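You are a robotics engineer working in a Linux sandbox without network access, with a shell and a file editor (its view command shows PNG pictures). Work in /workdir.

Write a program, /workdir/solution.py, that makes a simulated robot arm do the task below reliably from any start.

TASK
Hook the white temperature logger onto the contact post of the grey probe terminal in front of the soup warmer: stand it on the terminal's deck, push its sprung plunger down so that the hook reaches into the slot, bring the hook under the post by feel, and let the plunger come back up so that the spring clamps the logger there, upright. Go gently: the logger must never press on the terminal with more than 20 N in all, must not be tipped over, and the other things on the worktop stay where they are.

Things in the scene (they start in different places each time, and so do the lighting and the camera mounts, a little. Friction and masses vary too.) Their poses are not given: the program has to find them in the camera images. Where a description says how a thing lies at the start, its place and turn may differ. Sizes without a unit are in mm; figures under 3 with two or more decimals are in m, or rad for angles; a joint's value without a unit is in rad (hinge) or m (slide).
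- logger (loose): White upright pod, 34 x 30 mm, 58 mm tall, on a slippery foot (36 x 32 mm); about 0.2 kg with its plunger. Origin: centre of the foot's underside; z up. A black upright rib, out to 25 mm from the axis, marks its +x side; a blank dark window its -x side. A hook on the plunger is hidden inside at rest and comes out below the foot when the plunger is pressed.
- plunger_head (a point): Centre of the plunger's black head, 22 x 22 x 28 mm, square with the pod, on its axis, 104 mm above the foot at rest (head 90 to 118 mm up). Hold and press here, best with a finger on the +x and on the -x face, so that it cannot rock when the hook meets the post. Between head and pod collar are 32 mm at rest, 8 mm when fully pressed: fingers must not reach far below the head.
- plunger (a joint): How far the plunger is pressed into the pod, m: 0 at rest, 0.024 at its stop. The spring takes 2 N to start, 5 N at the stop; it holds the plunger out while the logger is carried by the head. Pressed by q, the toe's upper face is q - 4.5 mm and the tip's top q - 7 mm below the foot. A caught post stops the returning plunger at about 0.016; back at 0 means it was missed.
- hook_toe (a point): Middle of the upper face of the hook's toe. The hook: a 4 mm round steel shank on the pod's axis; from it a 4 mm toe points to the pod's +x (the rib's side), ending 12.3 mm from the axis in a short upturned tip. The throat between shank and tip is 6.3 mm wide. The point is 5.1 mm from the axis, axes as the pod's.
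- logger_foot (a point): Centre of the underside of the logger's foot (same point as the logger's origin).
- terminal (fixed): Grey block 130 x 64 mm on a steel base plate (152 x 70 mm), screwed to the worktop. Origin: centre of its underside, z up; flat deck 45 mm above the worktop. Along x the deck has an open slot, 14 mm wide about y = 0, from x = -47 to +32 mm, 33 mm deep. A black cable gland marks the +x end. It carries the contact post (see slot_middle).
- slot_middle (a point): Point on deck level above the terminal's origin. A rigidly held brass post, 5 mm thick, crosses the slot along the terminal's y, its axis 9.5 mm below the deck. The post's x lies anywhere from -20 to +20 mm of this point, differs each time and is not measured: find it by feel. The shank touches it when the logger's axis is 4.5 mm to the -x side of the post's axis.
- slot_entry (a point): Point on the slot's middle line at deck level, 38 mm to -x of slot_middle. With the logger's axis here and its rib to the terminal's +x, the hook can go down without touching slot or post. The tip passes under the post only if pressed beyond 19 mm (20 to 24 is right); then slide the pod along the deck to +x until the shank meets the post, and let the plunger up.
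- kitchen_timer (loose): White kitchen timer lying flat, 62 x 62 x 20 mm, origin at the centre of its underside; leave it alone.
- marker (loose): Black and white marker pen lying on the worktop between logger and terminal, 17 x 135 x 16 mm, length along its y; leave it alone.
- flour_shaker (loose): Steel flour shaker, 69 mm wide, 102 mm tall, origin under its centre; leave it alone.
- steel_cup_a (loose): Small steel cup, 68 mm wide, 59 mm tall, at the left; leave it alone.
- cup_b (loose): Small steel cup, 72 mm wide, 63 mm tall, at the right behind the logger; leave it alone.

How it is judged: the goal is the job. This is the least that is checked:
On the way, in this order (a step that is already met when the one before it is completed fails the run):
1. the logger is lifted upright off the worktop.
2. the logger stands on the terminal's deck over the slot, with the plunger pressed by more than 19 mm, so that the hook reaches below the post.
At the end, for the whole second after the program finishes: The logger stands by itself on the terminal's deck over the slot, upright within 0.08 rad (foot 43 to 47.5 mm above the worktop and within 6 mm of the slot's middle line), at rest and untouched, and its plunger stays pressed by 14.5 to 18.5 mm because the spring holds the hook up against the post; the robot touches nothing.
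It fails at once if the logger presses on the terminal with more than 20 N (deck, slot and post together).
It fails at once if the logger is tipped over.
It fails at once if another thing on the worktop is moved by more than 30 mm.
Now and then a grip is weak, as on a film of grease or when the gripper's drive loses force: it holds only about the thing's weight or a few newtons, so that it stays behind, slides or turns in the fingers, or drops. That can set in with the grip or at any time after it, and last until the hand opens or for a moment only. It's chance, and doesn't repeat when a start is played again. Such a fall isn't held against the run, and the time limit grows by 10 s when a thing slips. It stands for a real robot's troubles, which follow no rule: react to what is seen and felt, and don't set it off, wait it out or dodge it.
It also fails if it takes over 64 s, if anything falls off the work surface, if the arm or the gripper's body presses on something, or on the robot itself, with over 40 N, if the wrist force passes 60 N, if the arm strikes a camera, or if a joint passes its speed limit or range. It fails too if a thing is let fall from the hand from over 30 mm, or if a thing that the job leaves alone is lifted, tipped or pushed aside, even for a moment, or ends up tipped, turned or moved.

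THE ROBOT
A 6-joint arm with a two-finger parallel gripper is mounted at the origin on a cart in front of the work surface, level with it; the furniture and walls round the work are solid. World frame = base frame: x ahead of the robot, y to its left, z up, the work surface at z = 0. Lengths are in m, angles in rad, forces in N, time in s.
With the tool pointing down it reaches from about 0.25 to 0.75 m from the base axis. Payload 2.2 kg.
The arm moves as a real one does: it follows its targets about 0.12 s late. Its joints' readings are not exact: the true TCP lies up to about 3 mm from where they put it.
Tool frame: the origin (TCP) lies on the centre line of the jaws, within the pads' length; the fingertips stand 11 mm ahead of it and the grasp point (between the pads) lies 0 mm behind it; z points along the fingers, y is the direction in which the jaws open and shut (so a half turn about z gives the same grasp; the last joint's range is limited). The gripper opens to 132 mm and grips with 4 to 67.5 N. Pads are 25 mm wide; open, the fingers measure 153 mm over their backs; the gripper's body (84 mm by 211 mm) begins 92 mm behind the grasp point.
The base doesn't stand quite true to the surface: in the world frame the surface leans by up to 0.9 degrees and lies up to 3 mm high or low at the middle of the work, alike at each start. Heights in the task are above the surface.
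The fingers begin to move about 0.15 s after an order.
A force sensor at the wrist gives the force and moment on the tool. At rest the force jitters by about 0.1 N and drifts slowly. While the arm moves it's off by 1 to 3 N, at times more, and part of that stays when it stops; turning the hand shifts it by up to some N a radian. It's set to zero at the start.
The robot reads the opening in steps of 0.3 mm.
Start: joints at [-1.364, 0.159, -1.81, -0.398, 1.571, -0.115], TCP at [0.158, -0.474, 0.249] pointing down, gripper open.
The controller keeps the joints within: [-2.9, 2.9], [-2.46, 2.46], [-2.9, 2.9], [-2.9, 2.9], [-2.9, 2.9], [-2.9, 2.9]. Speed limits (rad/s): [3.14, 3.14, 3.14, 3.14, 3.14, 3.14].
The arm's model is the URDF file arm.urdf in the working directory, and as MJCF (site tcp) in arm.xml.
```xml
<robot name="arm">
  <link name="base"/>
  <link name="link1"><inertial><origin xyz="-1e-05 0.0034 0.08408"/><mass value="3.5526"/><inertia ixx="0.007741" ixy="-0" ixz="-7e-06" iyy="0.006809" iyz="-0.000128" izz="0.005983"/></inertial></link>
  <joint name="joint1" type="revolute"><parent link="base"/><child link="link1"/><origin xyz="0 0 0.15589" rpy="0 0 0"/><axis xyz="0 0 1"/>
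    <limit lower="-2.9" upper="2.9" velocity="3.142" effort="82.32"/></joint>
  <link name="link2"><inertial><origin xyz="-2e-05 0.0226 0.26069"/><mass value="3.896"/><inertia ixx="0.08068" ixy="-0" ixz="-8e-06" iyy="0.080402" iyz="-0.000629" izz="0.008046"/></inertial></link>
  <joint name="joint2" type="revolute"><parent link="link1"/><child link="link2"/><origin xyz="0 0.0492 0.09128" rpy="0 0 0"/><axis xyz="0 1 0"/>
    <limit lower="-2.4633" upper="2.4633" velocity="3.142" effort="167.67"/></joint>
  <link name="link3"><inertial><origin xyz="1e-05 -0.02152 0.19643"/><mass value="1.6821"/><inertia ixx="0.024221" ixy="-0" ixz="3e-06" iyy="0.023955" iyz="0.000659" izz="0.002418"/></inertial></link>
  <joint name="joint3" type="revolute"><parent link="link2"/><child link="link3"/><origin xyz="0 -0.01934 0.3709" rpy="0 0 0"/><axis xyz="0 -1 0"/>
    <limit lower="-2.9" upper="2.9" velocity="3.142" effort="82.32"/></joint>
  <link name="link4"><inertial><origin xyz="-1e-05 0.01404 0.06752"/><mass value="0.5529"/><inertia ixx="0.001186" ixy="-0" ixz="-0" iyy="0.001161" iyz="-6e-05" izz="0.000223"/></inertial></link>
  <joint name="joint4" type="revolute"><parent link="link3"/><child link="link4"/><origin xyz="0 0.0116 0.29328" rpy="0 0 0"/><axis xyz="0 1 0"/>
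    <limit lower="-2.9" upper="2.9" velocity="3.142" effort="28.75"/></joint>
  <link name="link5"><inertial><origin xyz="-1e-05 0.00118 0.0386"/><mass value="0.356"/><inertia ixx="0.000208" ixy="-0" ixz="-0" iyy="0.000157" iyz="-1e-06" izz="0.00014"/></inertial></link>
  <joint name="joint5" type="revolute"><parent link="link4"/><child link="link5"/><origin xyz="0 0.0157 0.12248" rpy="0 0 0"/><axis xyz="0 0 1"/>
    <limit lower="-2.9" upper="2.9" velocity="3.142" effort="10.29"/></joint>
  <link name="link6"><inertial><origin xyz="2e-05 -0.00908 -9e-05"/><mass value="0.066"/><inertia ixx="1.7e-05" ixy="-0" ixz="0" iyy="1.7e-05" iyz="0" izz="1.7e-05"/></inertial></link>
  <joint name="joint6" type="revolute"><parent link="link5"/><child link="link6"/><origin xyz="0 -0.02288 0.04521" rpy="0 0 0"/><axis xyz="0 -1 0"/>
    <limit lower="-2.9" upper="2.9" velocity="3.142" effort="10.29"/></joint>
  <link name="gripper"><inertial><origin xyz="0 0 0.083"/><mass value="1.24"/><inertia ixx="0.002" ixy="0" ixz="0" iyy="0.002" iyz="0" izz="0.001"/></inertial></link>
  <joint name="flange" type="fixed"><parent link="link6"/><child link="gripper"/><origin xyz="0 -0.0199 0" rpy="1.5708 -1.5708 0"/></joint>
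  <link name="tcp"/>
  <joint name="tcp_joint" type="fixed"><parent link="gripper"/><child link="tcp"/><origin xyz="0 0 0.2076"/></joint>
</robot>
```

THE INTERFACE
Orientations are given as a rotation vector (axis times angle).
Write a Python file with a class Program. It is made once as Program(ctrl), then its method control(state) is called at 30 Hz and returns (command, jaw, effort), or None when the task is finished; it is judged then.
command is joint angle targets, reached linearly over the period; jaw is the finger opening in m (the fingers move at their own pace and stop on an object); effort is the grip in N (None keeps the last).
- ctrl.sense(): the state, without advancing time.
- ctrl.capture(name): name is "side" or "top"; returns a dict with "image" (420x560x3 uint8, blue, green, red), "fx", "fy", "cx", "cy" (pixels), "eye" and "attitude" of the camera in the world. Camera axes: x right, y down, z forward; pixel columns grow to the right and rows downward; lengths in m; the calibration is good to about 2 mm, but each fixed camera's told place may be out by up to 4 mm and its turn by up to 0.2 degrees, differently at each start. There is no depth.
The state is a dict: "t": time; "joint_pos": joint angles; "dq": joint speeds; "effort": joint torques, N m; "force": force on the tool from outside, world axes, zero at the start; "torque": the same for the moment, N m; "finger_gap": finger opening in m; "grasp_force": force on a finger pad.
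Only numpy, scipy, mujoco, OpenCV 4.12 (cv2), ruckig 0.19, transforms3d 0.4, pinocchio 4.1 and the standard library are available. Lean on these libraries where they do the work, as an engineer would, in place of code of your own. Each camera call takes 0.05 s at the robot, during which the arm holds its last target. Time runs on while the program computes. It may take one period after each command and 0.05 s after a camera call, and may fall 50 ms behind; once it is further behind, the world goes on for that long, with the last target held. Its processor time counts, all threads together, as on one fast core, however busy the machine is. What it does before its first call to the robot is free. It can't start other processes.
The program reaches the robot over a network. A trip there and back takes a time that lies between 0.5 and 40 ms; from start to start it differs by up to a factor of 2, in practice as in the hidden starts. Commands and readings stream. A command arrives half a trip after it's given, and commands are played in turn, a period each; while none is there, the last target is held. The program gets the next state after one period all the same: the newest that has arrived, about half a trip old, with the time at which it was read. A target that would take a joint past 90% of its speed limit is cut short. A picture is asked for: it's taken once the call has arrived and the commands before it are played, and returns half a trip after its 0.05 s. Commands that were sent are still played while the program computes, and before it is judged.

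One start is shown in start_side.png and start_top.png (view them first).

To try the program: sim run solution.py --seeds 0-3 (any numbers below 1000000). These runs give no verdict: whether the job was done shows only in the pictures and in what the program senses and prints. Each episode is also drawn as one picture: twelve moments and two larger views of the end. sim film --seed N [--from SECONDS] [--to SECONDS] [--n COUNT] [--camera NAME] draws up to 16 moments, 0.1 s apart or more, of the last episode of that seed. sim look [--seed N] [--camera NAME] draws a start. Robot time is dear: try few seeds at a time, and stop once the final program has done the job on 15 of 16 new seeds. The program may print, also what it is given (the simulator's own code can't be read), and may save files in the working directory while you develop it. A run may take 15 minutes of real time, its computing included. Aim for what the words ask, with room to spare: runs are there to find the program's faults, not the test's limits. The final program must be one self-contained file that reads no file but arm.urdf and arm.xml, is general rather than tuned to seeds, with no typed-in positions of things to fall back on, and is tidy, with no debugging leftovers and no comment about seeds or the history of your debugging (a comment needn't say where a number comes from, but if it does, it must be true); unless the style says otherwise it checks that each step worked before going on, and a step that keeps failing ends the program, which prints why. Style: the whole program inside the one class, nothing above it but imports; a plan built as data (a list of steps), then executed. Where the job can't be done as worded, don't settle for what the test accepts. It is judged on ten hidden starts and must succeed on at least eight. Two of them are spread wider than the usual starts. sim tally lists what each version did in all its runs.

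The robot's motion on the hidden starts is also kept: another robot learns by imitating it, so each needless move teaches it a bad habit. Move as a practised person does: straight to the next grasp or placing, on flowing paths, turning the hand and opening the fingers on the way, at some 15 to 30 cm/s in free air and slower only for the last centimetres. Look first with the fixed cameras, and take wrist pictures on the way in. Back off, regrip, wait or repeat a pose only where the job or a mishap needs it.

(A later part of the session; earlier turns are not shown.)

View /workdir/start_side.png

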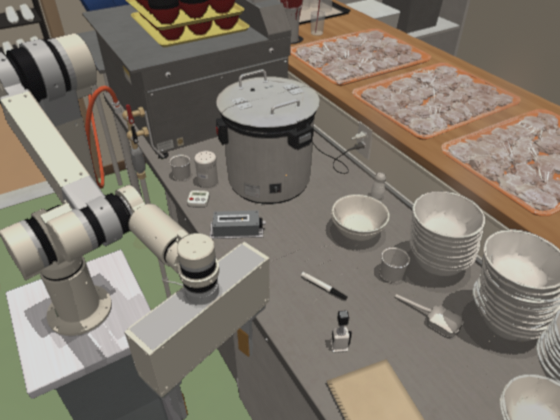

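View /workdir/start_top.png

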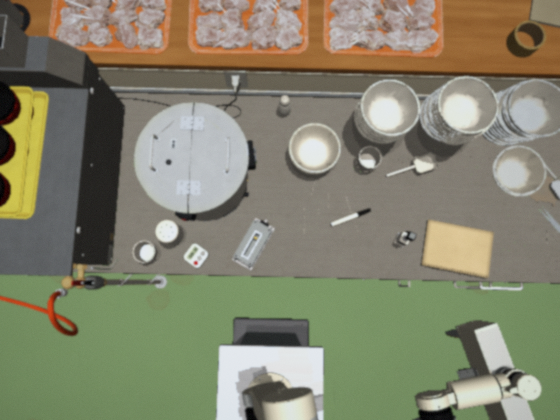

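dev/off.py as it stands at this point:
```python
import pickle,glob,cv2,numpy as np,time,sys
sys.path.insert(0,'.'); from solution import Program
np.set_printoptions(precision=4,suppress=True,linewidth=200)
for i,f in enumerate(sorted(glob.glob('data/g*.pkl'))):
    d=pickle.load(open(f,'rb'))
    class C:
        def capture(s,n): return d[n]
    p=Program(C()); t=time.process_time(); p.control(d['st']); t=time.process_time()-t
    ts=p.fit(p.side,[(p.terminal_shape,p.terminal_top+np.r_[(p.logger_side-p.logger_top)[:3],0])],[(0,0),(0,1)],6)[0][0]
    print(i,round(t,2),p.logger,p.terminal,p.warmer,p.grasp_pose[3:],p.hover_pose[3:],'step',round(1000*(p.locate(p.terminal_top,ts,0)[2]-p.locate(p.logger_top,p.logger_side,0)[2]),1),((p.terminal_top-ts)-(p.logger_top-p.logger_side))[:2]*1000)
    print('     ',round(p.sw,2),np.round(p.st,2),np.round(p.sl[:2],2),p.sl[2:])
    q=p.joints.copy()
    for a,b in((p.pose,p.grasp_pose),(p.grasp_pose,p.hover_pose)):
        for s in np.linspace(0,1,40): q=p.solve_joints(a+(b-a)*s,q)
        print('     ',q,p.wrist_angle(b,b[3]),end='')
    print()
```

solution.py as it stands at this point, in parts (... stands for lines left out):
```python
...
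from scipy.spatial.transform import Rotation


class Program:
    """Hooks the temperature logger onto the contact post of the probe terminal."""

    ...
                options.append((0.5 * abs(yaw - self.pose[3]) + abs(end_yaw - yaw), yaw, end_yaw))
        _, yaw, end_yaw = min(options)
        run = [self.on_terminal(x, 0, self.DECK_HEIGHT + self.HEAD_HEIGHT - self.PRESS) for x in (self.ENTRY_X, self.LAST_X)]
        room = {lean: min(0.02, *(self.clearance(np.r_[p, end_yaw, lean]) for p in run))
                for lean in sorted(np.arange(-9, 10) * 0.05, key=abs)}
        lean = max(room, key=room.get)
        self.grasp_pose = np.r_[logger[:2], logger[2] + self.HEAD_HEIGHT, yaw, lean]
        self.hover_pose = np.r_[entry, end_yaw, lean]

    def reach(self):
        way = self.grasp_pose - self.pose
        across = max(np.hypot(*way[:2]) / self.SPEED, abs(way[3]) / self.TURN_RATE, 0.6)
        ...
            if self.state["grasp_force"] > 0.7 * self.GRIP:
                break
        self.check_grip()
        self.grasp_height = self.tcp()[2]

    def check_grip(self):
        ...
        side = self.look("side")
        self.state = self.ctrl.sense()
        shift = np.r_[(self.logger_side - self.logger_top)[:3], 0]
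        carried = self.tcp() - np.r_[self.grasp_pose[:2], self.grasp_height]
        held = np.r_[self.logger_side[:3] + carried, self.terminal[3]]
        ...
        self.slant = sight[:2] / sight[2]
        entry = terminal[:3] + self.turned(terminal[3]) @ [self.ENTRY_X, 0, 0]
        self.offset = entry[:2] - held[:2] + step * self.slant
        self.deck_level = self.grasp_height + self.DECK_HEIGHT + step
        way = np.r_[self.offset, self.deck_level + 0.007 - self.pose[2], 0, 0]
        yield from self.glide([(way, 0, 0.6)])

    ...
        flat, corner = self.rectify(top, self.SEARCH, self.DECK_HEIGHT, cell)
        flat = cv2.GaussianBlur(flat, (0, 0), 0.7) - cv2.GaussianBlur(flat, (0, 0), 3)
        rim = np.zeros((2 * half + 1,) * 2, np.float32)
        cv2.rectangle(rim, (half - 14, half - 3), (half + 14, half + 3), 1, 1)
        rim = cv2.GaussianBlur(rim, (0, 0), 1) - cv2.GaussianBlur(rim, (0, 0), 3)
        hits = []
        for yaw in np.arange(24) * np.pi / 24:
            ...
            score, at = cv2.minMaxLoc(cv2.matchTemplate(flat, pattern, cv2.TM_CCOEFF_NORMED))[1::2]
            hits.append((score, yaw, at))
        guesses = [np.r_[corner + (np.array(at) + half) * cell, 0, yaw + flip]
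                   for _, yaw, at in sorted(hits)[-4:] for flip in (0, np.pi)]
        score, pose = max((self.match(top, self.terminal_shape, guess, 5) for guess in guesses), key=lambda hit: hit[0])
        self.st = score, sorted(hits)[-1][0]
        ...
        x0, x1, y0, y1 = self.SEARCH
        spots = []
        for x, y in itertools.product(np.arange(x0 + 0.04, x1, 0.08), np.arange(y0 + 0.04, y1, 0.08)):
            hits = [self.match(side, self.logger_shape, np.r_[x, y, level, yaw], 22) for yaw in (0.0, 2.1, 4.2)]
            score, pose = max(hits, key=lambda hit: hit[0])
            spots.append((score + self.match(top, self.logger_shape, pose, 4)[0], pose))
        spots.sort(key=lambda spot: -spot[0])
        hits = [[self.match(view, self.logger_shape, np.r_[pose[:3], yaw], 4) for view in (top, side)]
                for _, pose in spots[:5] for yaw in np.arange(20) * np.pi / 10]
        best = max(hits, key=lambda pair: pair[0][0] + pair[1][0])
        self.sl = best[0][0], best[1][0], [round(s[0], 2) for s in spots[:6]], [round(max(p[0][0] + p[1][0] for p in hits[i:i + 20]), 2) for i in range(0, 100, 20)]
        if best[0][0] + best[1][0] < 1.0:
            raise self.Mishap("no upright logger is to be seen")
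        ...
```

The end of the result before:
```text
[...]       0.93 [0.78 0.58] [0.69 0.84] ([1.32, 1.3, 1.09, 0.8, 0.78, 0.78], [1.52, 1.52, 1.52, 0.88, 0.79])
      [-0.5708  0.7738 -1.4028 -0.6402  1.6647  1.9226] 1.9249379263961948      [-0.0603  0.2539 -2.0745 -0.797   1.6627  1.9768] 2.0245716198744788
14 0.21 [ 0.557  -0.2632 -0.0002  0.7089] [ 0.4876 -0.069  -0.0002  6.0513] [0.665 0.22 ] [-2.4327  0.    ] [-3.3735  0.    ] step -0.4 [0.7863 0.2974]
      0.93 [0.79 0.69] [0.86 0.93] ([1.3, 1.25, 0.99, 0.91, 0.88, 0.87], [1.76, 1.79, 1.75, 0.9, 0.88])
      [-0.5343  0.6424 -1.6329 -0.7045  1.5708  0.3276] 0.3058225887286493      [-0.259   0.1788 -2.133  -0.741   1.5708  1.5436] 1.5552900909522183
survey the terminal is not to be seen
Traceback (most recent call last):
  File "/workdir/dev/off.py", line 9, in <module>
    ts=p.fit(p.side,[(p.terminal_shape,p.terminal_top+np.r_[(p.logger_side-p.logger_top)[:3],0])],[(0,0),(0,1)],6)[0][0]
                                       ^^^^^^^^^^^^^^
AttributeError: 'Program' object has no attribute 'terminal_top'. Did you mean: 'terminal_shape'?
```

```bash
cd /workdir; python - <<'E'
s=open('solution.py').read()
s=s.replace("""        cv2.rectangle(rim, (half - 14, half - 3), (half + 14, half + 3), 1, 1)
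""","""        cv2.rectangle(rim, (half - 15, half - 4), (half + 15, half + 4), 1, -1)
        cv2.rectangle(rim, (half - 13, half - 2), (half + 13, half + 2), -0.5, -1)
""").replace("sorted(hits)[-4:]","hits")
s=s.replace("for yaw in (0.0, 2.1, 4.2)]","for yaw in np.arange(7) * 2 * np.pi / 7]")
s=s.replace("""        spots.sort(key=lambda spot: -spot[0])
""","""        spots.sort(key=lambda spot: -spot[0])
        spots = [spot for i, spot in enumerate(spots)
                 if all(np.linalg.norm((spot[1] - better[1])[:2]) > 0.006 for better in spots[:i])]
""").replace("spots[:5]","spots[:8]").replace("range(0, 100, 20)","range(0, 160, 20)")
s=s.replace("min(0.02, *(","min(0.012, *(").replace("np.arange(-9, 10)","np.arange(-8, 9)")
open('solution.py','w').write(s)
E
OMP_NUM_THREADS=1 python dev/off.py | awk 'NR%3!=0'
cat > dev/tail.py <<'E'


import pickle, os, time
class Program(Base):
    def __init__(s, ctrl):
        s.log=[]; s.shots=[]; s.extra={}
        outer=s
        class C:
            def sense(c): return ctrl.sense()
            def capture(c,n):
                r=ctrl.capture(n); outer.shots.append((n,outer.state['t'],getattr(outer,'step_name',''),r)); return r
        super().__init__(C())
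    def control(s, st):
        r=super().control(st)
        s.log.append((st,s.step_name,s.pose.copy(),s.forward(st['joint_pos'])[0]))
        if r is None:
            name='/workdir/logs/%d.pkl'%(time.time_ns()//1000000)
            keep={k:v for k,v in s.__dict__.items() if isinstance(v,(np.ndarray,float,int,tuple,str)) or k=='dbg'}
            pickle.dump(dict(log=s.log,shots=s.shots,vars=keep),open(name,'wb')); print(name)
        return r
E
cat > dev/go.sh <<'E'
mkdir -p /workdir/logs; cd /workdir
(sed 's/^class Program:/class Base:/' solution.py; cat dev/tail.py $2) > dev/dbg.py
sim run dev/dbg.py --seeds $1
E
cat > dev/plot.py <<'E'
import pickle,glob,sys,numpy as np
np.set_printoptions(precision=2,suppress=True,linewidth=200)
f=sys.argv[1]; f=f if '/' in f else sorted(glob.glob('logs/*.pkl'))[int(f)]
d=pickle.load(open(f,'rb')); names=sys.argv[2].split(','); k=int(sys.argv[3]); V=d['vars']; a=V['terminal'][3]
R=np.array([[np.cos(a),np.sin(a),0],[-np.sin(a),np.cos(a),0],[0,0,1]])
for st,n,p,x in d['log'][::k]:
    if n in names or names==['all']: print('%.2f %-7s'%(st['t'],n),R@(p[:3]-V['terminal'][:3])*1000,R@(x-V['terminal'][:3])*1000,'F',R@st['force'],'M',R@st['torque'],'%.1f %.0f'%(st['finger_gap']*1000,st['grasp_force']))
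np.set_printoptions(precision=4)
print({k:V.get(k) for k in('dbg','offset','deck_level','grasp_height','quality','logger','terminal','grasp_pose')})
E
bash dev/go.sh 0; python dev/plot.py -1 all 3; ls pics
```

```text
0 0.36 [ 0.4822 -0.3024  0.0004  1.4613] [ 0.5144 -0.1063  0.0004  0.0865] [0.66 0.22] [-1.6802  0.    ] [-3.0551  0.    ] step -1.6 [-0.3483  1.705 ]
      0.93 [0.69 0.63] [0.88 0.77] ([1.52, 0.95, 0.81, 0.7, 0.68, 0.68], [1.65, 0.92, 0.79, 0.77, 0.71, 0.74, 0.66, 0.78])
1 0.35 [ 0.5278 -0.1972 -0.0002  3.2322] [ 0.5561 -0.0653 -0.0002  5.7891] [0.665 0.22 ] [-3.051  0.   ] [-0.4941  0.    ] step -3.1 [1.3793 3.0458]
      0.93 [0.82 0.82] [0.79 0.79] ([1.4, 1.21, 0.9, 0.8, 0.74, 0.73], [1.56, 1.59, 0.86, 0.78, 0.73, 0.71, 0.69, 0.8])
2 0.36 [ 0.6248 -0.3219  0.0015  2.0159] [ 0.5184 -0.1187  0.0015  5.8745] [0.665 0.225] [-1.1257  0.    ] [-3.5502  0.    ] step -2.2 [0.9411 1.7351]
      0.9 [0.64 0.76] [0.68 0.79] ([1.41, 1.0, 0.78, 0.76, 0.74, 0.74], [1.47, 0.97, 0.83, 0.75, 0.8, 0.73, 0.73, 0.77])
3 0.35 [ 0.627  -0.2356 -0.0016  0.4701] [ 0.5677 -0.0069 -0.0016  0.4501] [0.66  0.225] [-2.6715 -0.4   ] [-2.6915 -0.4   ] step -1.3 [0.7139 1.309 ]
      0.94 [0.8  0.75] [0.6  0.71] ([1.13, 0.81, 0.8, 0.72, 0.72, 0.69], [1.31, 0.88, 0.83, 0.75, 0.7, 0.77, 0.72, 0.79])
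4 0.34 [ 0.4604 -0.2718  0.0003  4.5316] [ 0.5533 -0.0475  0.0003  6.0668] [0.66 0.22] [-1.7515  0.    ] [-0.2164  0.    ] step 0.8 [-0.1421 -0.8862]
      0.87 [0.79 0.68] [0.69 0.79] ([1.53, 0.83, 0.8, 0.78, 0.7, 0.67], [1.49, 0.82, 0.8, 0.78, 0.69, 0.78, 0.67, 0.78])
5 0.35 [ 0.4819 -0.1833 -0.0006  6.0704] [ 0.6432  0.0128 -0.0006  5.8567] [0.655 0.22 ] [-3.3544 -0.4   ] [-3.5681 -0.4   ] step -1.5 [1.7393 1.0465]
      0.87 [0.7  0.75] [0.87 0.93] ([1.72, 1.13, 0.73, 0.73, 0.72, 0.71], [1.79, 1.74, 0.75, 0.86, 0.78, 0.69, 0.72, 0.71])
6 0.34 [ 0.596  -0.3003  0.0015  2.4595] [ 0.4614 -0.1152  0.0015  6.1623] [0.66 0.22] [-0.6821  0.    ] [-3.2625  0.    ] step -0.6 [-1.0112  0.684 ]
      0.89 [0.76 0.81] [0.8  0.88] ([1.58, 0.99, 0.76, 0.74, 0.71, 0.7], [1.67, 0.99, 0.88, 0.75, 0.73, 0.74, 0.7, 0.73])
7 0.35 [ 0.6379 -0.3247 -0.0001  2.7055] [ 0.5727  0.0117 -0.0001  6.0075] [0.66  0.225] [-3.5777  0.    ] [-0.2757  0.    ] step -1.8 [1.1474 1.9431]
      0.91 [0.87 0.89] [0.86 0.84] ([1.74, 1.27, 0.84, 0.83, 0.75, 0.74], [1.7, 1.69, 0.89, 0.93, 0.8, 0.75, 0.72, 0.7])
8 0.36 [ 0.595  -0.322   0.0022  1.1909] [ 0.5359 -0.0918  0.0022  5.8118] [0.655 0.22 ] [-1.9507  0.    ] [-3.613  0.   ] step -2.3 [1.6388 0.9759]
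      0.92 [0.61 0.85] [0.63 0.69] ([1.25, 1.05, 0.91, 0.79, 0.69, 0.68], [1.32, 1.04, 1.05, 0.8, 0.79, 0.67, 0.65, 0.73])
9 0.35 [ 0.4049 -0.2755  0.001   5.1335] [ 0.5788 -0.1885  0.001   5.9366] [0.66 0.22] [-4.2913  0.    ] [-3.4882  0.    ] step -0.8 [0.2621 0.541 ]
      0.94 [0.81 0.74] [0.63 0.83] ([1.32, 1.05, 1.01, 0.72, 0.69, 0.68], [1.45, 1.05, 1.46, 0.71, 0.66, 0.71, 0.67, 0.67])
10 0.36 [ 0.4622 -0.365  -0.001   0.0338] [ 0.475  -0.0077 -0.001   0.2845] [0.66 0.22] [-3.1078 -0.25  ] [-2.8571 -0.25  ] step -2.3 [0.3055 2.5793]
      0.87 [0.73 0.6 ] [0.83 0.88] ([1.69, 1.32, 0.91, 0.82, 0.77, 0.71], [1.69, 1.71, 0.9, 0.82, 0.76, 0.8, 0.71, 0.81])
11 0.35 [ 0.5943 -0.1955 -0.0005  1.9218] [ 0.6016 -0.069  -0.0005  0.4174] [0.665 0.225] [-1.2198  0.    ] [-2.7242  0.    ] step -0.1 [0.5411 0.2637]
      0.9 [0.65 0.63] [0.55 0.67] ([1.18, 0.85, 0.84, 0.77, 0.75, 0.69], [1.22, 0.84, 0.81, 0.81, 0.76, 0.72, 0.69, 0.71])
12 0.34 [ 0.6186 -0.1532 -0.0008  3.0697] [ 0.4564 -0.1004 -0.0008  5.9691] [0.66  0.225] [-3.2135  0.    ] [-0.314  0.   ] step 0.8 [-0.5162 -0.6313]
      0.91 [0.8 0.8] [0.78 0.83] ([1.4, 0.9, 0.8, 0.75, 0.75, 0.71], [1.57, 1.6, 0.78, 0.75, 0.75, 0.71, 0.73, 0.74])
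13 0.36 [ 0.6128 -0.2977 -0.0018  5.3639] [ 0.5225  0.0334 -0.0018  5.8186] [0.655 0.225] [-4.0609  0.    ] [-3.6062  0.    ] step -1.0 [0.3151 1.6353]
      0.93 [0.78 0.79] [0.69 0.83] ([1.51, 0.81, 0.8, 0.73, 0.72, 0.69], [1.52, 0.81, 0.88, 0.74, 0.81, 0.81, 0.77, 0.64])
14 0.36 [ 0.5575 -0.2628 -0.0004  0.7128] [ 0.4874 -0.0691 -0.0004  6.0513] [0.665 0.22 ] [-2.4288  0.    ] [-3.3735  0.    ] step 0.3 [ 0.0204 -0.1537]
      0.93 [0.79 0.85] [0.83 0.93] ([1.72, 0.99, 0.91, 0.79, 0.7, 0.68], [1.76, 1.75, 0.9, 0.8, 0.76, 0.76, 0.68, 0.78])
15 0.37 [ 0.5637 -0.3352 -0.0007  4.3097] [ 0.6167 -0.0227 -0.0007  5.8305] [0.66  0.225] [-1.9735  0.    ] [-0.4527  0.    ] step -2.9 [-0.1557  3.4692]
      0.88 [0.7  0.64] [0.63 0.85] ([1.41, 0.94, 0.86, 0.84, 0.84, 0.8], [1.49, 0.94, 0.85, 0.82, 0.95, 0.8, 0.84, 0.8])
seed 0: ran (21.32 s, 0.3 s of it while the program computed)
  peaks (forces smoothed over 0.04 s; joint_speed as a share of its limit): {'wrist_N': 18.67, 'joint_speed': 0.64}
  printed:
    /workdir/logs/1799214255072.pkl
seed 0 drawn, picture: /workdir/pics/film_17_0.png
1 run
0.00 reach   [-156.66 -548.52  248.81] [-156.67 -548.53  248.81] F [0. 0. 0.] M [ 0. -0.  0.] 132.4 0
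0.53 reach   [-156.41 -547.98  248.81] [-156.45 -548.77  249.2 ] F [-0.22  0.09 -0.6 ] M [ 0.  0. -0.] 132.4 0
0.63 reach   [-155.4  -545.79  248.81] [-156.44 -548.79  249.23] F [-0.09 -0.02 -0.22] M [-0.01  0.    0.  ] 129.3 0
0.73 reach   [-153.19 -541.04  248.81] [-156.19 -548.99  249.44] F [-0.63 -0.72 -0.3 ] M [-0.04  0.03 -0.01] 106.3 0
0.83 reach   [-149.52 -533.11  248.81] [-154.6  -546.75  249.37] F [-0.79 -1.13  0.36] M [-0.04  0.02 -0.  ] 78.4 0
0.93 reach   [-144.2  -521.66  248.81] [-152.13 -539.99  248.76] F [-0.32 -0.81 -1.17] M [-0.04  0.03 -0.01] 62.4 0
1.03 reach   [-137.2  -506.54  248.81] [-147.8  -530.03  248.72] F [-0.46  0.25  0.68] M [-0.04  0.03  0.  ] 60.4 0
1.13 reach   [-128.53 -487.85  248.81] [-141.72 -516.89  248.86] F [-0.23  0.44 -0.41] M [-0.04  0.04  0.01] 60.1 0
1.23 reach   [-118.32 -465.83  248.81] [-134.07 -500.55  248.94] F [-0.44 -0.09 -0.34] M [-0.04  0.03  0.  ] 60.1 0
1.33 reach   [-106.75 -440.89  248.81] [-124.87 -480.82  248.98] F [-1.68 -0.86 -0.56] M [-0.04  0.03 -0.  ] 60.1 0
1.43 reach   [ -94.07 -413.55  248.81] [-114.2  -457.91  249.02] F [ 0.72 -1.07 -0.64] M [-0.03  0.02  0.  ] 60.1 0
1.53 reach   [ -80.56 -384.42  248.81] [-102.25 -432.26  249.09] F [-1.54  0.04 -0.78] M [-0.03  0.04 -0.01] 60.1 0
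1.63 reach   [ -66.55 -354.21  248.81] [ -89.27 -404.42  249.17] F [ 0.3  -0.03  1.39] M [-0.03 -0.   -0.  ] 60.1 0
1.73 reach   [ -52.36 -323.62  248.75] [ -76.72 -374.43  249.16] F [ 0.89  1.39 -0.17] M [-0.02 -0.02  0.  ] 60.1 0
1.83 reach   [ -38.35 -293.4   247.95] [ -64.17 -343.52  249.44] F [-0.49  0.52 -0.15] M [0.01 0.04 0.  ] 60.1 0
1.93 reach   [ -24.85 -264.29  245.58] [ -49.75 -313.4   249.97] F [1.42 0.94 0.76] M [0.   0.01 0.  ] 60.1 0
2.03 reach   [ -12.18 -236.96  241.14] [ -36.1  -283.65  248.76] F [1.25 1.43 0.54] M [ 0.02 -0.    0.  ] 60.1 0
2.13 reach   [  -0.62 -212.04  234.43] [ -23.31 -255.14  245.53] F [-0.45  0.26  0.93] M [ 0.03 -0.01  0.  ] 60.1 0
2.23 reach   [   9.58 -190.05  225.46] [ -10.94 -228.69  240.56] F [-0.12  0.92  0.76] M [ 0.04 -0.01  0.  ] 60.1 0
2.33 reach   [  18.24 -171.38  214.47] [   0.19 -204.74  233.25] F [-0.    2.15  0.37] M [ 0.03 -0.02 -0.  ] 60.1 0
2.43 reach   [  25.23 -156.3   201.86] [   9.88 -183.81  223.71] F [ 0.75  1.11 -0.97] M [ 0.03 -0.02 -0.01] 60.1 0
2.53 reach   [  30.53 -144.87  188.15] [  17.98 -166.26  212.26] F [-1.57 -0.88  0.49] M [ 0.04 -0.02 -0.01] 60.1 0
2.63 reach   [  34.2  -136.97  173.92] [  24.43 -152.3   199.34] F [ 0.52  0.32 -0.42] M [ 0.04 -0.01  0.  ] 60.1 0
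2.73 reach   [  36.39 -132.24  159.8 ] [  30.84 -141.93  187.14] F [ 0.69  1.53 -1.74] M [ 0.03  0.   -0.  ] 60.1 0
2.83 reach   [  37.4  -130.06  146.4 ] [  36.19 -134.93  175.08] F [0.6  1.33 0.3 ] M [ 0.04 -0.04  0.  ] 60.1 0
2.93 reach   [  37.65 -129.54  134.31] [  37.89 -130.95  160.97] F [0.35 1.16 0.01] M [ 0.04 -0.   -0.  ] 60.1 0
3.03 reach   [  37.65 -129.53  123.99] [  38.57 -129.26  147.76] F [1.22 0.05 1.05] M [0.02 0.   0.01] 60.1 0
3.13 reach   [  37.65 -129.53  115.79] [  38.77 -128.88  136.16] F [ 0.3  -0.06 -0.4 ] M [-0.01  0.   -0.  ] 60.1 0
3.23 reach   [  37.65 -129.53  109.87] [  38.82 -128.87  126.29] F [ 1.01 -0.06 -0.34] M [ 0.  0. -0.] 60.1 0
3.33 reach   [  37.65 -129.53  106.19] [  38.44 -128.88  117.23] F [ 0.8  -0.09 -0.84] M [0.01 0.01 0.01] 60.1 0
3.43 reach   [  37.65 -129.53  104.44] [  37.94 -128.9   110.38] F [ 0.07  0.05 -0.  ] M [-0.01  0.01 -0.01] 60.1 0
3.53 reach   [  37.65 -129.53  104.01] [  37.75 -128.91  106.47] F [ 0.35  0.55 -0.93] M [0.01 0.01 0.  ] 60.1 0
3.63 grip    [  37.65 -129.53  104.  ] [  37.73 -128.91  104.84] F [ 0.14 -0.17 -0.92] M [-0.01 -0.01 -0.01] 60.1 0
3.73 grip    [  37.65 -129.53  104.  ] [  37.77 -128.9   104.45] F [ 0.28  0.12 -0.42] M [-0.  0.  0.] 60.1 0
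3.83 grip    [  37.65 -129.53  104.  ] [  37.77 -128.91  104.38] F [ 0.37 -0.02 -0.28] M [-0.01  0.    0.  ] 50.3 0
3.93 grip    [  37.65 -129.53  104.  ] [  37.69 -128.94  104.26] F [-1.53 -0.82 -0.03] M [-0.18  0.38  0.02] 24.8 1
4.03 carry   [  37.65 -129.53  104.92] [  37.64 -128.91  104.12] F [-0.21  0.19  0.18] M [ 0.01  0.01 -0.01] 21.9 40
4.13 carry   [  37.65 -129.53  110.11] [  37.64 -128.9   104.12] F [0.11 0.15 0.29] M [0.   0.02 0.  ] 21.9 40
4.23 carry   [  37.65 -129.53  120.79] [  37.19 -128.92  104.  ] F [ 2.09 -0.08  1.89] M [ 0.06 -0.39  0.  ] 21.9 40
4.33 carry   [  37.64 -129.51  135.73] [  33.2  -129.07  106.7 ] F [-0.87 -0.19 -3.82] M [-0.01  0.09  0.01] 21.9 40
4.43 carry   [  37.41 -129.12  152.27] [  33.66 -129.05  119.41] F [-0.27 -0.02 -2.3 ] M [ 0.01 -0.04  0.01] 21.9 40
4.53 carry   [  36.62 -127.79  167.21] [  34.51 -129.02  135.65] F [ 0.43  1.33 -2.5 ] M [ 0.01 -0.03 -0.01] 21.9 40
4.63 carry   [  35.03 -125.11  177.89] [  34.68 -129.01  151.97] F [ 0.89  0.7  -1.91] M [-0.   -0.02 -0.01] 21.9 40
4.73 carry   [  32.52 -120.86  183.08] [  34.33 -128.67  165.93] F [ 1.23 -0.39 -0.34] M [-0.03 -0.04 -0.  ] 21.9 40
4.83 carry   [  29.04 -114.98  184.  ] [  32.84 -126.03  175.11] F [ 0.49 -0.26 -1.59] M [-0.03 -0.03 -0.01] 21.9 40
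4.93 carry   [  24.63 -107.53  184.  ] [  30.68 -121.38  179.54] F [-0.03  1.08 -1.34] M [-0.03  0.03 -0.  ] 21.9 40
5.03 carry   [ 19.39 -98.66 184.  ] [  29.17 -114.93  182.63] F [ 0.97 -0.43 -1.84] M [-0.02 -0.07 -0.  ] 21.9 40
5.13 carry   [ 13.46 -88.65 184.  ] [  23.73 -107.08  182.16] F [-1.94 -1.85 -3.83] M [-0.04  0.    0.  ] 21.9 40
5.23 carry   [  7.05 -77.81 184.  ] [ 17.25 -97.92 181.3 ] F [ 0.17 -1.69 -2.38] M [-0.03  0.04  0.01] 21.9 40
5.33 carry   [  0.36 -66.51 184.  ] [ 11.32 -87.62 181.39] F [-0.84 -1.06 -2.5 ] M [-0.03  0.03  0.01] 21.9 40
5.43 carry   [ -6.36 -55.16 184.  ] [  4.9  -76.62 181.47] F [-1.53 -1.47 -2.  ] M [-0.04  0.03  0.01] 21.9 40
5.53 carry   [-12.88 -44.14 184.  ] [ -1.75 -65.28 181.5 ] F [-1.06 -1.83 -0.61] M [-0.04  0.05  0.01] 21.9 40
5.63 carry   [-18.98 -33.83 184.  ] [ -8.35 -54.01 181.54] F [-3.51 -2.1  -1.69] M [-0.05  0.06  0.03] 21.9 40
5.73 carry   [-24.45 -24.58 184.  ] [-14.69 -43.19 181.57] F [-0.05 -2.7  -0.09] M [-0.08  0.06  0.03] 21.9 40
5.83 carry   [-29.13 -16.67 184.  ] [-20.54 -33.19 181.6 ] F [-0.29 -3.52 -2.12] M [-0.07  0.06  0.04] 21.9 40
5.93 carry   [-32.91 -10.3  183.25] [-25.73 -24.35 181.63] F [-0.15 -2.01 -0.32] M [-0.07  0.06  0.04] 21.9 40
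6.03 carry   [-35.72  -5.55 180.38] [-30.02 -16.87 181.5 ] F [-0.85 -3.22 -1.21] M [-0.07  0.05  0.03] 21.9 40
6.13 carry   [-37.58  -2.41 175.64] [-33.33 -10.95 180.37] F [-1.54 -4.22 -1.75] M [-0.09  0.05  0.04] 21.9 40
6.23 carry   [-38.59  -0.69 170.38] [-35.59  -6.62 178.94] F [-1.31 -4.58 -1.68] M [-0.1   0.05  0.05] 21.9 40
6.33 carry   [-38.96  -0.07 166.25] [-36.75  -3.76 176.41] F [-1.09 -4.42 -0.59] M [-0.09  0.04  0.04] 21.9 40
6.43 carry   [-39.    -0.   164.26] [-37.7   -2.27 171.44] F [-1.07 -4.16 -2.1 ] M [-0.1   0.04  0.03] 21.9 40
6.53 carry   [-39.  -0. 164.] [-38.51  -1.42 166.83] F [-0.87 -4.75 -2.11] M [-0.11  0.05  0.04] 21.9 40
6.63 carry   [-39.  -0. 164.] [-38.83  -0.88 164.72] F [-0.8  -3.88 -1.97] M [-0.13  0.04  0.03] 21.9 40
6.80 align   [-39.08  -0.09 163.64] [-38.76  -0.24 164.43] F [-0.84 -3.83 -1.75] M [-0.11  0.05  0.03] 21.9 40
6.90 align   [-39.49  -0.54 161.9 ] [-38.85  -0.09 164.24] F [-0.92 -3.86 -1.32] M [-0.11  0.05  0.04] 21.9 40
7.00 align   [-40.17  -1.29 158.99] [-39.04  -0.14 163.36] F [-0.82 -3.77 -1.51] M [-0.11  0.04  0.04] 21.9 40
7.10 align   [-40.85  -2.04 156.08] [-39.76  -0.36 161.06] F [-0.69 -3.54 -1.16] M [-0.11  0.03  0.04] 21.9 40
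7.20 align   [-41.26  -2.49 154.33] [-40.87  -0.7  157.85] F [-0.77 -3.7  -1.77] M [-0.1   0.03  0.03] 21.9 40
7.30 align   [-41.35  -2.58 153.97] [-41.81  -0.99 155.14] F [-0.43 -4.09 -2.25] M [-0.12  0.03  0.04] 21.9 40
7.40 press   [-41.35  -2.58 153.97] [-42.16  -1.09 153.91] F [-0.5  -4.01 -1.77] M [-0.13  0.03  0.03] 21.9 40
7.50 press   [-41.35  -2.58 153.97] [-42.02  -1.05 153.91] F [-0.23 -3.97 -1.69] M [-0.12  0.01  0.04] 21.9 40
7.60 press   [-41.35  -2.58 153.97] [-41.98  -1.04 153.93] F [-0.3  -3.89 -1.8 ] M [-0.12  0.02  0.03] 21.9 40
7.70 press   [-41.35  -2.58 152.47] [-41.98  -1.04 153.93] F [-0.29 -3.89 -1.77] M [-0.11  0.02  0.03] 21.9 40
7.80 press   [-41.35  -2.58 150.97] [-41.56  -1.25 153.77] F [-0.38 -3.35 -1.53] M [-0.1   0.03  0.03] 21.9 40
7.90 press   [-41.35  -2.58 149.47] [-41.55  -1.91 152.08] F [-0.65 -3.43 -1.42] M [-0.12  0.04  0.03] 21.9 40
8.00 press   [-41.35  -2.58 147.97] [-41.53  -2.33 150.35] F [-0.76 -4.18 -1.69] M [-0.13  0.05  0.03] 21.9 40
8.10 press   [-41.35  -2.58 146.47] [-41.41  -2.51 148.85] F [-0.43 -3.51 -1.48] M [-0.1   0.02  0.03] 21.9 40
8.20 press   [-41.35  -2.58 144.97] [-40.85  -2.4  147.98] F [-1.2  -3.97  2.16] M [-0.22  0.23  0.03] 21.9 40
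8.30 press   [-41.35  -2.58 143.47] [-40.75  -2.37 146.67] F [-0.53 -4.08  2.18] M [-0.19  0.14  0.04] 21.9 40
8.40 press   [-41.35  -2.58 141.97] [-40.77  -2.38 145.09] F [-0.42 -4.14  2.6 ] M [-0.17  0.01  0.04] 21.9 40
8.50 press   [-41.35  -2.58 140.47] [-40.77  -2.38 143.52] F [ 0.14 -3.62  2.41] M [-0.12 -0.12  0.04] 21.9 40
8.60 press   [-41.35  -2.58 138.97] [-40.87  -2.41 141.91] F [ 0.39 -3.86  2.27] M [-0.1  -0.13  0.04] 21.9 40
8.70 press   [-41.35  -2.58 137.47] [-41.01  -2.45 140.27] F [ 0.16 -3.95  2.89] M [-0.09 -0.11  0.04] 21.9 40
8.80 press   [-41.35  -2.58 135.97] [-41.08  -2.47 138.69] F [ 0.36 -3.36  2.74] M [-0.07 -0.13  0.03] 21.9 40
8.90 press   [-41.35  -2.58 134.47] [-41.12  -2.48 137.15] F [ 0.28 -3.72  2.92] M [-0.06 -0.15  0.05] 21.9 40
9.00 press   [-41.35  -2.58 132.97] [-41.15  -2.49 135.62] F [ 0.2  -4.08  3.7 ] M [-0.08 -0.13  0.04] 21.9 40
9.10 press   [-41.35  -2.58 131.47] [-41.17  -2.49 134.1 ] F [-0.01 -3.93  3.38] M [-0.05 -0.16  0.04] 21.9 40
9.20 press   [-41.35  -2.58 129.97] [-41.17  -2.49 132.6 ] F [ 0.55 -3.82  3.62] M [-0.06 -0.17  0.05] 21.9 40
9.30 press   [-41.35  -2.58 128.47] [-41.2   -2.5  131.07] F [ 0.3  -3.71  3.87] M [-0.06 -0.15  0.04] 21.9 40
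9.40 press   [-41.35  -2.58 127.71] [-41.19  -2.5  129.59] F [ 0.17 -3.6   4.29] M [-0.05 -0.18  0.04] 21.9 40
9.50 press   [-41.35  -2.58 127.31] [-41.3   -2.53 128.2 ] F [ 0.24 -3.57  3.87] M [-0.05 -0.16  0.04] 21.9 40
9.60 press   [-41.35  -2.58 126.91] [-41.34  -2.54 127.56] F [ 0.53 -3.66  4.44] M [-0.07 -0.12  0.04] 21.9 40
9.70 press   [-41.35  -2.58 126.51] [-41.33  -2.54 127.2 ] F [ 0.26 -3.8   4.25] M [-0.08 -0.1   0.04] 21.9 40
9.80 press   [-41.35  -2.58 126.11] [-41.33  -2.54 126.81] F [ 0.24 -3.74  4.31] M [-0.08 -0.1   0.04] 21.9 40
9.90 press   [-41.35  -2.58 125.71] [-41.32  -2.54 126.42] F [ 0.06 -3.74  4.44] M [-0.08 -0.1   0.05] 21.9 40
10.00 press   [-41.35  -2.58 125.31] [-41.32  -2.53 126.01] F [ 0.25 -3.78  4.52] M [-0.08 -0.11  0.05] 21.9 40
10.10 press   [-41.35  -2.58 124.91] [-41.31  -2.53 125.61] F [ 0.31 -3.64  4.75] M [-0.06 -0.11  0.05] 21.9 40
10.20 press   [-41.35  -2.58 124.51] [-41.31  -2.53 125.21] F [ 0.2  -3.54  4.58] M [-0.06 -0.12  0.05] 21.9 40
10.30 press   [-41.35  -2.58 124.11] [-41.3   -2.53 124.82] F [ 0.54 -3.71  4.82] M [-0.06 -0.13  0.04] 21.9 40
10.40 press   [-41.35  -2.58 123.71] [-41.3   -2.53 124.42] F [ 0.2  -3.5   4.82] M [-0.05 -0.14  0.04] 21.9 40
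10.50 press   [-41.35  -2.58 126.26] [-41.15  -2.46 124.26] F [-1.32 -3.48  8.47] M [-0.12  0.43  0.02] 21.9 40
10.60 press   [-41.35  -2.58 126.26] [-41.1   -2.43 124.23] F [-2.09 -3.5   9.97] M [-0.16  0.69  0.02] 21.9 40
10.70 press   [-41.35  -2.58 126.26] [-41.09  -2.43 124.23] F [-2.15 -3.56  9.82] M [-0.16  0.69  0.01] 21.9 40
10.80 press   [-41.35  -2.58 126.26] [-41.13  -2.44 124.22] F [-1.53 -3.4  10.55] M [-0.11  0.48  0.02] 21.9 40
10.90 press   [-41.35  -2.58 126.26] [-41.13  -2.44 124.22] F [-1.52 -3.34 10.7 ] M [-0.11  0.48  0.02] 21.9 40
11.00 slide   [-41.01  -2.58 126.26] [-41.13  -2.44 124.22] F [-1.43 -3.33 10.53] M [-0.1   0.49  0.02] 21.9 40
11.10 slide   [-40.01  -2.58 126.26] [-41.13  -2.44 124.22] F [-1.43 -3.49 10.64] M [-0.11  0.49  0.02] 21.9 40
11.20 slide   [-39.01  -2.58 126.26] [-41.17  -2.46 124.21] F [-0.67 -3.06 11.44] M [-0.02  0.22  0.01] 21.9 40
11.30 slide   [-38.01  -2.58 126.26] [-41.    -2.76 124.27] F [-1.33 -2.99  8.75] M [0.15 0.37 0.02] 21.9 40
11.40 slide   [-37.01  -2.58 126.26] [-40.76  -3.13 124.33] F [-1.22 -3.28  5.17] M [0.07 0.28 0.01] 21.9 40
11.50 slide   [-36.01  -2.58 126.26] [-39.94  -3.3  124.26] F [-1.96 -3.91  6.  ] M [-0.19  0.53  0.02] 21.9 40
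11.60 slide   [-35.01  -2.58 126.26] [-38.92  -3.39 124.25] F [-2.07 -3.95  6.8 ] M [-0.22  0.54  0.02] 21.9 40
11.70 slide   [-34.01  -2.58 126.26] [-37.9   -3.43 124.25] F [-1.85 -4.21  6.88] M [-0.25  0.55  0.02] 21.9 40
11.80 slide   [-33.01  -2.58 126.26] [-36.9   -3.45 124.25] F [-1.76 -3.9   6.87] M [-0.25  0.54  0.02] 21.9 40
11.90 slide   [-32.01  -2.58 126.26] [-35.89  -3.45 124.25] F [-1.37 -3.96  6.63] M [-0.25  0.54  0.03] 21.9 40
12.00 slide   [-31.01  -2.58 126.26] [-34.88  -3.45 124.25] F [-1.45 -4.09  6.44] M [-0.26  0.54  0.03] 21.9 40
12.10 slide   [-30.01  -2.58 126.26] [-33.88  -3.45 124.25] F [-1.75 -4.05  6.52] M [-0.26  0.54  0.03] 21.9 40
12.20 slide   [-29.01  -2.58 126.26] [-32.88  -3.45 124.24] F [-1.68 -4.1   6.94] M [-0.26  0.55  0.03] 21.9 40
12.30 slide   [-28.01  -2.58 126.26] [-31.88  -3.45 124.24] F [-2.33 -3.9   6.65] M [-0.25  0.56  0.02] 21.9 40
12.40 slide   [-27.01  -2.58 126.26] [-30.89  -3.45 124.24] F [-2.61 -4.08  6.81] M [-0.27  0.59  0.03] 21.9 40
12.50 slide   [-26.01  -2.58 126.26] [-29.88  -3.44 124.24] F [-2.01 -3.63  6.94] M [-0.26  0.57  0.02] 21.9 40
12.60 slide   [-25.01  -2.58 126.26] [-28.88  -3.44 124.24] F [-1.89 -3.5   7.13] M [-0.26  0.57  0.02] 21.9 40
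12.70 slide   [-24.01  -2.58 126.26] [-27.88  -3.44 124.24] F [-1.85 -4.18  6.87] M [-0.26  0.57  0.02] 21.9 40
12.80 slide   [-23.01  -2.58 126.26] [-26.87  -3.44 124.24] F [-2.09 -3.64  6.91] M [-0.25  0.57  0.02] 21.9 40
12.90 slide   [-22.01  -2.58 126.26] [-25.87  -3.44 124.24] F [-1.96 -3.98  6.88] M [-0.27  0.57  0.02] 21.9 40
13.00 slide   [-21.01  -2.58 126.26] [-24.87  -3.44 124.24] F [-1.58 -4.26  7.03] M [-0.27  0.57  0.03] 21.9 40
13.10 slide   [-20.01  -2.58 126.26] [-23.86  -3.43 124.24] F [-1.86 -3.67  6.87] M [-0.26  0.58  0.03] 21.9 40
13.20 slide   [-19.01  -2.58 126.26] [-22.86  -3.43 124.24] F [-2.   -4.05  7.27] M [-0.27  0.58  0.02] 21.9 40
13.30 slide   [-18.01  -2.58 126.26] [-21.85  -3.43 124.24] F [-1.65 -4.32  6.62] M [-0.28  0.58  0.03] 21.9 40
13.40 slide   [-17.01  -2.58 126.26] [-20.85  -3.43 124.24] F [-2.19 -4.23  6.96] M [-0.27  0.59  0.04] 21.9 40
13.50 slide   [-16.01  -2.58 126.26] [-19.84  -3.43 124.24] F [-2.56 -4.07  6.95] M [-0.27  0.6   0.03] 21.9 40
13.60 slide   [-15.01  -2.58 126.26] [-18.84  -3.43 124.24] F [-2.19 -4.12  6.78] M [-0.28  0.58  0.02] 21.9 40
13.70 slide   [-14.01  -2.58 126.26] [-17.84  -3.42 124.24] F [-1.93 -4.24  6.85] M [-0.28  0.58  0.03] 21.9 40
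13.80 slide   [-13.01  -2.58 126.26] [-16.83  -3.42 124.24] F [-1.88 -4.42  7.2 ] M [-0.26  0.58  0.03] 21.9 40
13.90 slide   [-12.01  -2.58 126.26] [-15.83  -3.42 124.24] F [-2.34 -4.17  7.21] M [-0.26  0.59  0.02] 21.9 40
14.00 slide   [-11.01  -2.58 126.26] [-14.83  -3.42 124.24] F [-2.42 -3.8   7.44] M [-0.27  0.59  0.03] 21.9 40
14.10 slide   [-10.01  -2.58 126.26] [-13.82  -3.42 124.24] F [-2.43 -3.91  7.47] M [-0.26  0.59  0.02] 21.9 40
14.20 slide   [ -9.01  -2.58 126.26] [-12.82  -3.42 124.24] F [-2.15 -3.97  7.06] M [-0.26  0.59  0.03] 21.9 40
14.30 slide   [ -8.01  -2.58 126.26] [-11.81  -3.42 124.25] F [-2.2  -3.92  7.09] M [-0.27  0.58  0.03] 21.9 40
14.40 slide   [ -7.01  -2.58 126.26] [-10.81  -3.41 124.24] F [-1.66 -4.39  6.95] M [-0.28  0.57  0.03] 21.9 40
14.50 slide   [ -6.01  -2.58 126.26] [ -9.8   -3.41 124.24] F [-2.02 -3.9   7.27] M [-0.28  0.58  0.02] 21.9 40
14.60 slide   [ -5.01  -2.58 126.26] [ -8.8   -3.41 124.25] F [-2.08 -4.1   6.97] M [-0.28  0.58  0.03] 21.9 40
14.70 slide   [ -4.01  -2.58 126.26] [ -7.8   -3.41 124.24] F [-1.96 -4.02  6.66] M [-0.27  0.58  0.02] 21.9 40
14.80 slide   [ -3.01  -2.58 126.26] [ -6.79  -3.41 124.25] F [-1.95 -4.11  7.05] M [-0.27  0.57  0.02] 21.9 40
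14.90 slide   [ -2.01  -2.58 126.26] [ -5.79  -3.4  124.25] F [-1.97 -4.36  6.83] M [-0.27  0.58  0.03] 21.9 40
15.00 slide   [ -1.01  -2.58 126.26] [ -4.79  -3.4  124.24] F [-2.13 -4.26  6.79] M [-0.28  0.59  0.03] 21.9 40
15.10 slide   [ -0.01  -2.58 126.26] [ -3.78  -3.4  124.25] F [-2.29 -3.88  7.38] M [-0.27  0.59  0.03] 21.9 40
15.20 slide   [  0.99  -2.58 126.26] [ -2.78  -3.4  124.24] F [-2.   -4.38  7.2 ] M [-0.28  0.59  0.03] 21.9 40
15.30 slide   [  1.99  -2.58 126.26] [ -1.77  -3.4  124.25] F [-1.97 -4.31  6.98] M [-0.28  0.57  0.03] 21.9 40
15.40 slide   [  2.99  -2.58 126.26] [ -0.77  -3.39 124.24] F [-1.96 -4.31  7.11] M [-0.28  0.59  0.03] 21.9 40
15.50 slide   [  3.99  -2.58 126.26] [  0.23  -3.39 124.25] F [-1.96 -4.37  7.19] M [-0.27  0.59  0.03] 21.9 40
15.60 slide   [  4.99  -2.58 126.26] [  1.24  -3.39 124.25] F [-1.57 -4.38  7.05] M [-0.27  0.57  0.02] 21.9 40
15.70 slide   [  5.99  -2.58 126.26] [  2.24  -3.39 124.24] F [-1.77 -3.8   7.09] M [-0.27  0.57  0.03] 21.9 40
15.80 slide   [  6.99  -2.58 126.26] [  3.25  -3.39 124.24] F [-1.98 -3.68  6.86] M [-0.26  0.58  0.02] 21.9 40
15.90 slide   [  7.99  -2.58 126.26] [  4.25  -3.39 124.25] F [-2.07 -3.83  6.89] M [-0.27  0.59  0.02] 21.9 40
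16.00 slide   [  8.99  -2.58 126.26] [  5.26  -3.39 124.25] F [-2.22 -3.84  7.26] M [-0.26  0.6   0.02] 21.9 40
16.10 slide   [  9.99  -2.58 126.26] [  6.14  -3.4  124.15] F [-2.23 -3.7   7.06] M [-0.24  0.73  0.03] 21.9 40
16.20 slide   [ 10.99  -2.58 126.26] [  6.8   -3.37 123.98] F [-4.1  -4.49  8.55] M [-0.36  1.31  0.03] 21.9 40
16.30 slide   [ 10.99  -2.58 126.26] [  7.36  -3.25 123.86] F [-7.56 -4.4  12.37] M [-0.43  2.34  0.02] 21.9 40
16.40 slide   [ 10.99  -2.58 126.26] [  7.63  -3.16 123.84] F [-9.59 -4.63 13.76] M [-0.47  2.74  0.03] 21.9 40
16.50 slide   [ 10.99  -2.58 126.26] [  7.64  -3.16 123.84] F [-9.53 -4.4  13.6 ] M [-0.47  2.74  0.02] 21.9 40
16.60 slide   [ 10.99  -2.58 126.26] [  7.64  -3.16 123.84] F [-9.47 -4.47 13.72] M [-0.47  2.73  0.03] 21.9 40
16.70 slide   [ 10.99  -2.58 126.26] [  7.64  -3.16 123.84] F [-9.47 -4.43 13.59] M [-0.47  2.72  0.02] 21.9 40
16.80 slide   [  9.99  -2.58 126.26] [  7.64  -3.15 123.84] F [-9.46 -4.39 13.71] M [-0.46  2.72  0.03] 21.9 40
16.90 slide   [  9.99  -2.58 126.26] [  7.64  -3.16 123.84] F [-9.47 -4.33 13.63] M [-0.46  2.72  0.03] 21.9 40
17.00 slide   [  9.99  -2.58 126.26] [  7.64  -3.16 123.84] F [-9.47 -4.45 13.67] M [-0.47  2.73  0.02] 21.9 40
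17.10 let up  [  9.99  -2.58 127.06] [  7.64  -3.16 123.84] F [-9.46 -4.32 13.65] M [-0.46  2.72  0.03] 21.9 40
17.20 let up  [  9.99  -2.58 127.86] [  7.64  -3.16 123.84] F [-9.39 -4.48 13.67] M [-0.46  2.72  0.03] 21.9 40
17.30 let up  [  9.99  -2.58 128.66] [  7.58  -3.18 123.83] F [-7.81 -4.12 14.57] M [-0.34  2.22  0.04] 21.9 40
17.40 let up  [  9.99  -2.58 129.46] [  7.54  -3.2  123.83] F [-6.37 -3.86 14.22] M [-0.25  1.8   0.06] 21.9 40
17.50 let up  [  9.99  -2.58 130.26] [  7.51  -3.23 123.88] F [-4.18 -3.74 11.1 ] M [-0.15  1.16  0.06] 21.9 40
17.60 let up  [  9.99  -2.58 131.06] [  7.44  -3.26 123.9 ] F [-3.06 -3.64  9.18] M [-0.1   0.78  0.06] 21.9 40
17.70 let up  [  9.99  -2.58 131.86] [  7.37  -3.3  123.93] F [-2.06 -3.57  7.81] M [-0.05  0.41  0.05] 21.9 40
17.80 let up  [  9.99  -2.58 132.66] [  7.08  -3.43 124.14] F [-0.22 -3.5   4.39] M [-0.06 -0.18  0.05] 21.9 40
17.90 let up  [  9.99  -2.58 133.46] [  7.15  -3.4  125.6 ] F [-1.58 -3.33  3.73] M [-0.16  0.26  0.03] 21.9 40
18.00 let up  [  9.99  -2.58 134.26] [  7.41  -3.32 128.09] F [-3.71 -4.08  3.7 ] M [-0.32  0.85  0.04] 21.9 40
18.10 let up  [  9.99  -2.58 135.06] [  7.57  -3.25 130.11] F [-5.07 -4.61  3.19] M [-0.35  1.4   0.03] 21.9 40
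18.20 let up  [  9.99  -2.58 135.86] [  7.68  -3.19 131.62] F [-6.   -4.85  1.05] M [-0.37  1.76  0.03] 21.9 40
18.30 let up  [  9.99  -2.58 135.86] [  7.51  -3.26 132.04] F [-2.31 -3.72 -5.89] M [-0.11  0.7   0.06] 21.9 40
18.40 let up  [  9.99  -2.58 135.86] [  7.5   -3.27 132.23] F [ -1.83  -3.71 -10.05] M [-0.09  0.51  0.05] 21.9 40
18.50 let up  [  9.99  -2.58 135.86] [  7.51  -3.27 132.36] F [ -1.78  -3.91 -13.3 ] M [-0.09  0.48  0.06] 21.9 40
18.60 release [  9.99  -2.58 135.86] [  7.51  -3.27 132.47] F [ -1.9   -3.76 -16.54] M [-0.08  0.47  0.05] 21.9 40
18.70 release [  9.99  -2.58 135.86] [  7.52  -3.27 132.58] F [ -1.74  -3.71 -19.89] M [-0.1   0.51  0.05] 21.9 40
18.80 release [  9.99  -2.58 135.86] [ 11.98  -2.09 138.61] F [-0.84 -2.91  0.89] M [-0.1   0.01  0.05] 39.2 0
18.90 release [  9.99  -2.58 135.86] [ 13.17  -1.78 140.61] F [-0.31 -4.09 -0.29] M [-0.13  0.03  0.03] 57.0 0
19.00 release [  9.99  -2.58 135.86] [ 13.18  -1.77 140.64] F [-0.12 -4.27 -0.1 ] M [-0.13  0.02  0.04] 59.6 0
19.10 release [  9.99  -2.58 136.83] [ 13.17  -1.77 140.63] F [-0.06 -4.03 -0.27] M [-0.12  0.02  0.03] 59.9 0
19.20 release [  9.99  -2.58 142.07] [ 13.18  -1.77 140.63] F [-0.02 -4.05 -0.21] M [-0.12  0.03  0.03] 60.1 0
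19.30 release [  9.99  -2.58 152.38] [ 12.79  -1.88 141.95] F [-0.88 -4.21 -0.77] M [-0.12  0.02  0.03] 60.1 0
19.40 release [  9.99  -2.58 165.86] [ 11.09  -2.34 147.06] F [-0.46 -4.35 -2.25] M [-0.12  0.04  0.04] 60.1 0
19.50 release [  9.99  -2.58 179.35] [ 11.    -2.37 158.27] F [-0.52 -3.58 -0.53] M [-0.11  0.03  0.03] 60.1 0
19.60 release [  9.99  -2.58 189.65] [ 11.42  -2.25 172.26] F [-0.3  -3.19 -0.98] M [-0.11  0.04  0.03] 60.1 0
19.70 release [  9.99  -2.58 194.9 ] [ 11.77  -2.15 185.21] F [-0.27 -4.27 -0.25] M [-0.12  0.03  0.04] 60.1 0
19.80 release [  9.99  -2.58 195.86] [ 11.8   -2.14 194.  ] F [-1.   -3.86  0.51] M [-0.11  0.02  0.03] 60.1 0
19.90 release [  9.99  -2.58 195.86] [ 11.12  -2.33 196.83] F [-0.95 -4.24  0.29] M [-0.11  0.03  0.03] 60.1 0
{'dbg': {'terminal': array([ 0.5523, -0.0673,  0.    ,  5.7891]), 'held': array([ 0.5225, -0.0456,  0.0603,  5.8009]), 'step': np.float64(-0.0022138282165171594), 'things': [array([ 0.5533, -0.0651,  0.    ,  5.7891]), array([ 0.519 , -0.0471,  0.0603,  5.7891])]}, 'offset': array([-0.0033, -0.0012]), 'deck_level': np.float64(0.14677606498746237), 'grasp_height': np.float64(0.10398989320397953), 'quality': np.float64(0.7838339312251097), 'logger': array([ 0.5278, -0.1972, -0.0002,  3.2322]), 'terminal': array([ 0.5561, -0.0653, -0.0002,  5.7891]), 'grasp_pose': array([ 0.5278, -0.1972,  0.1038, -3.051 ,  0.    ])}
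a.png
film_17_0.png
l.png
look_1.png
ms.png
mt.png
t.png
```

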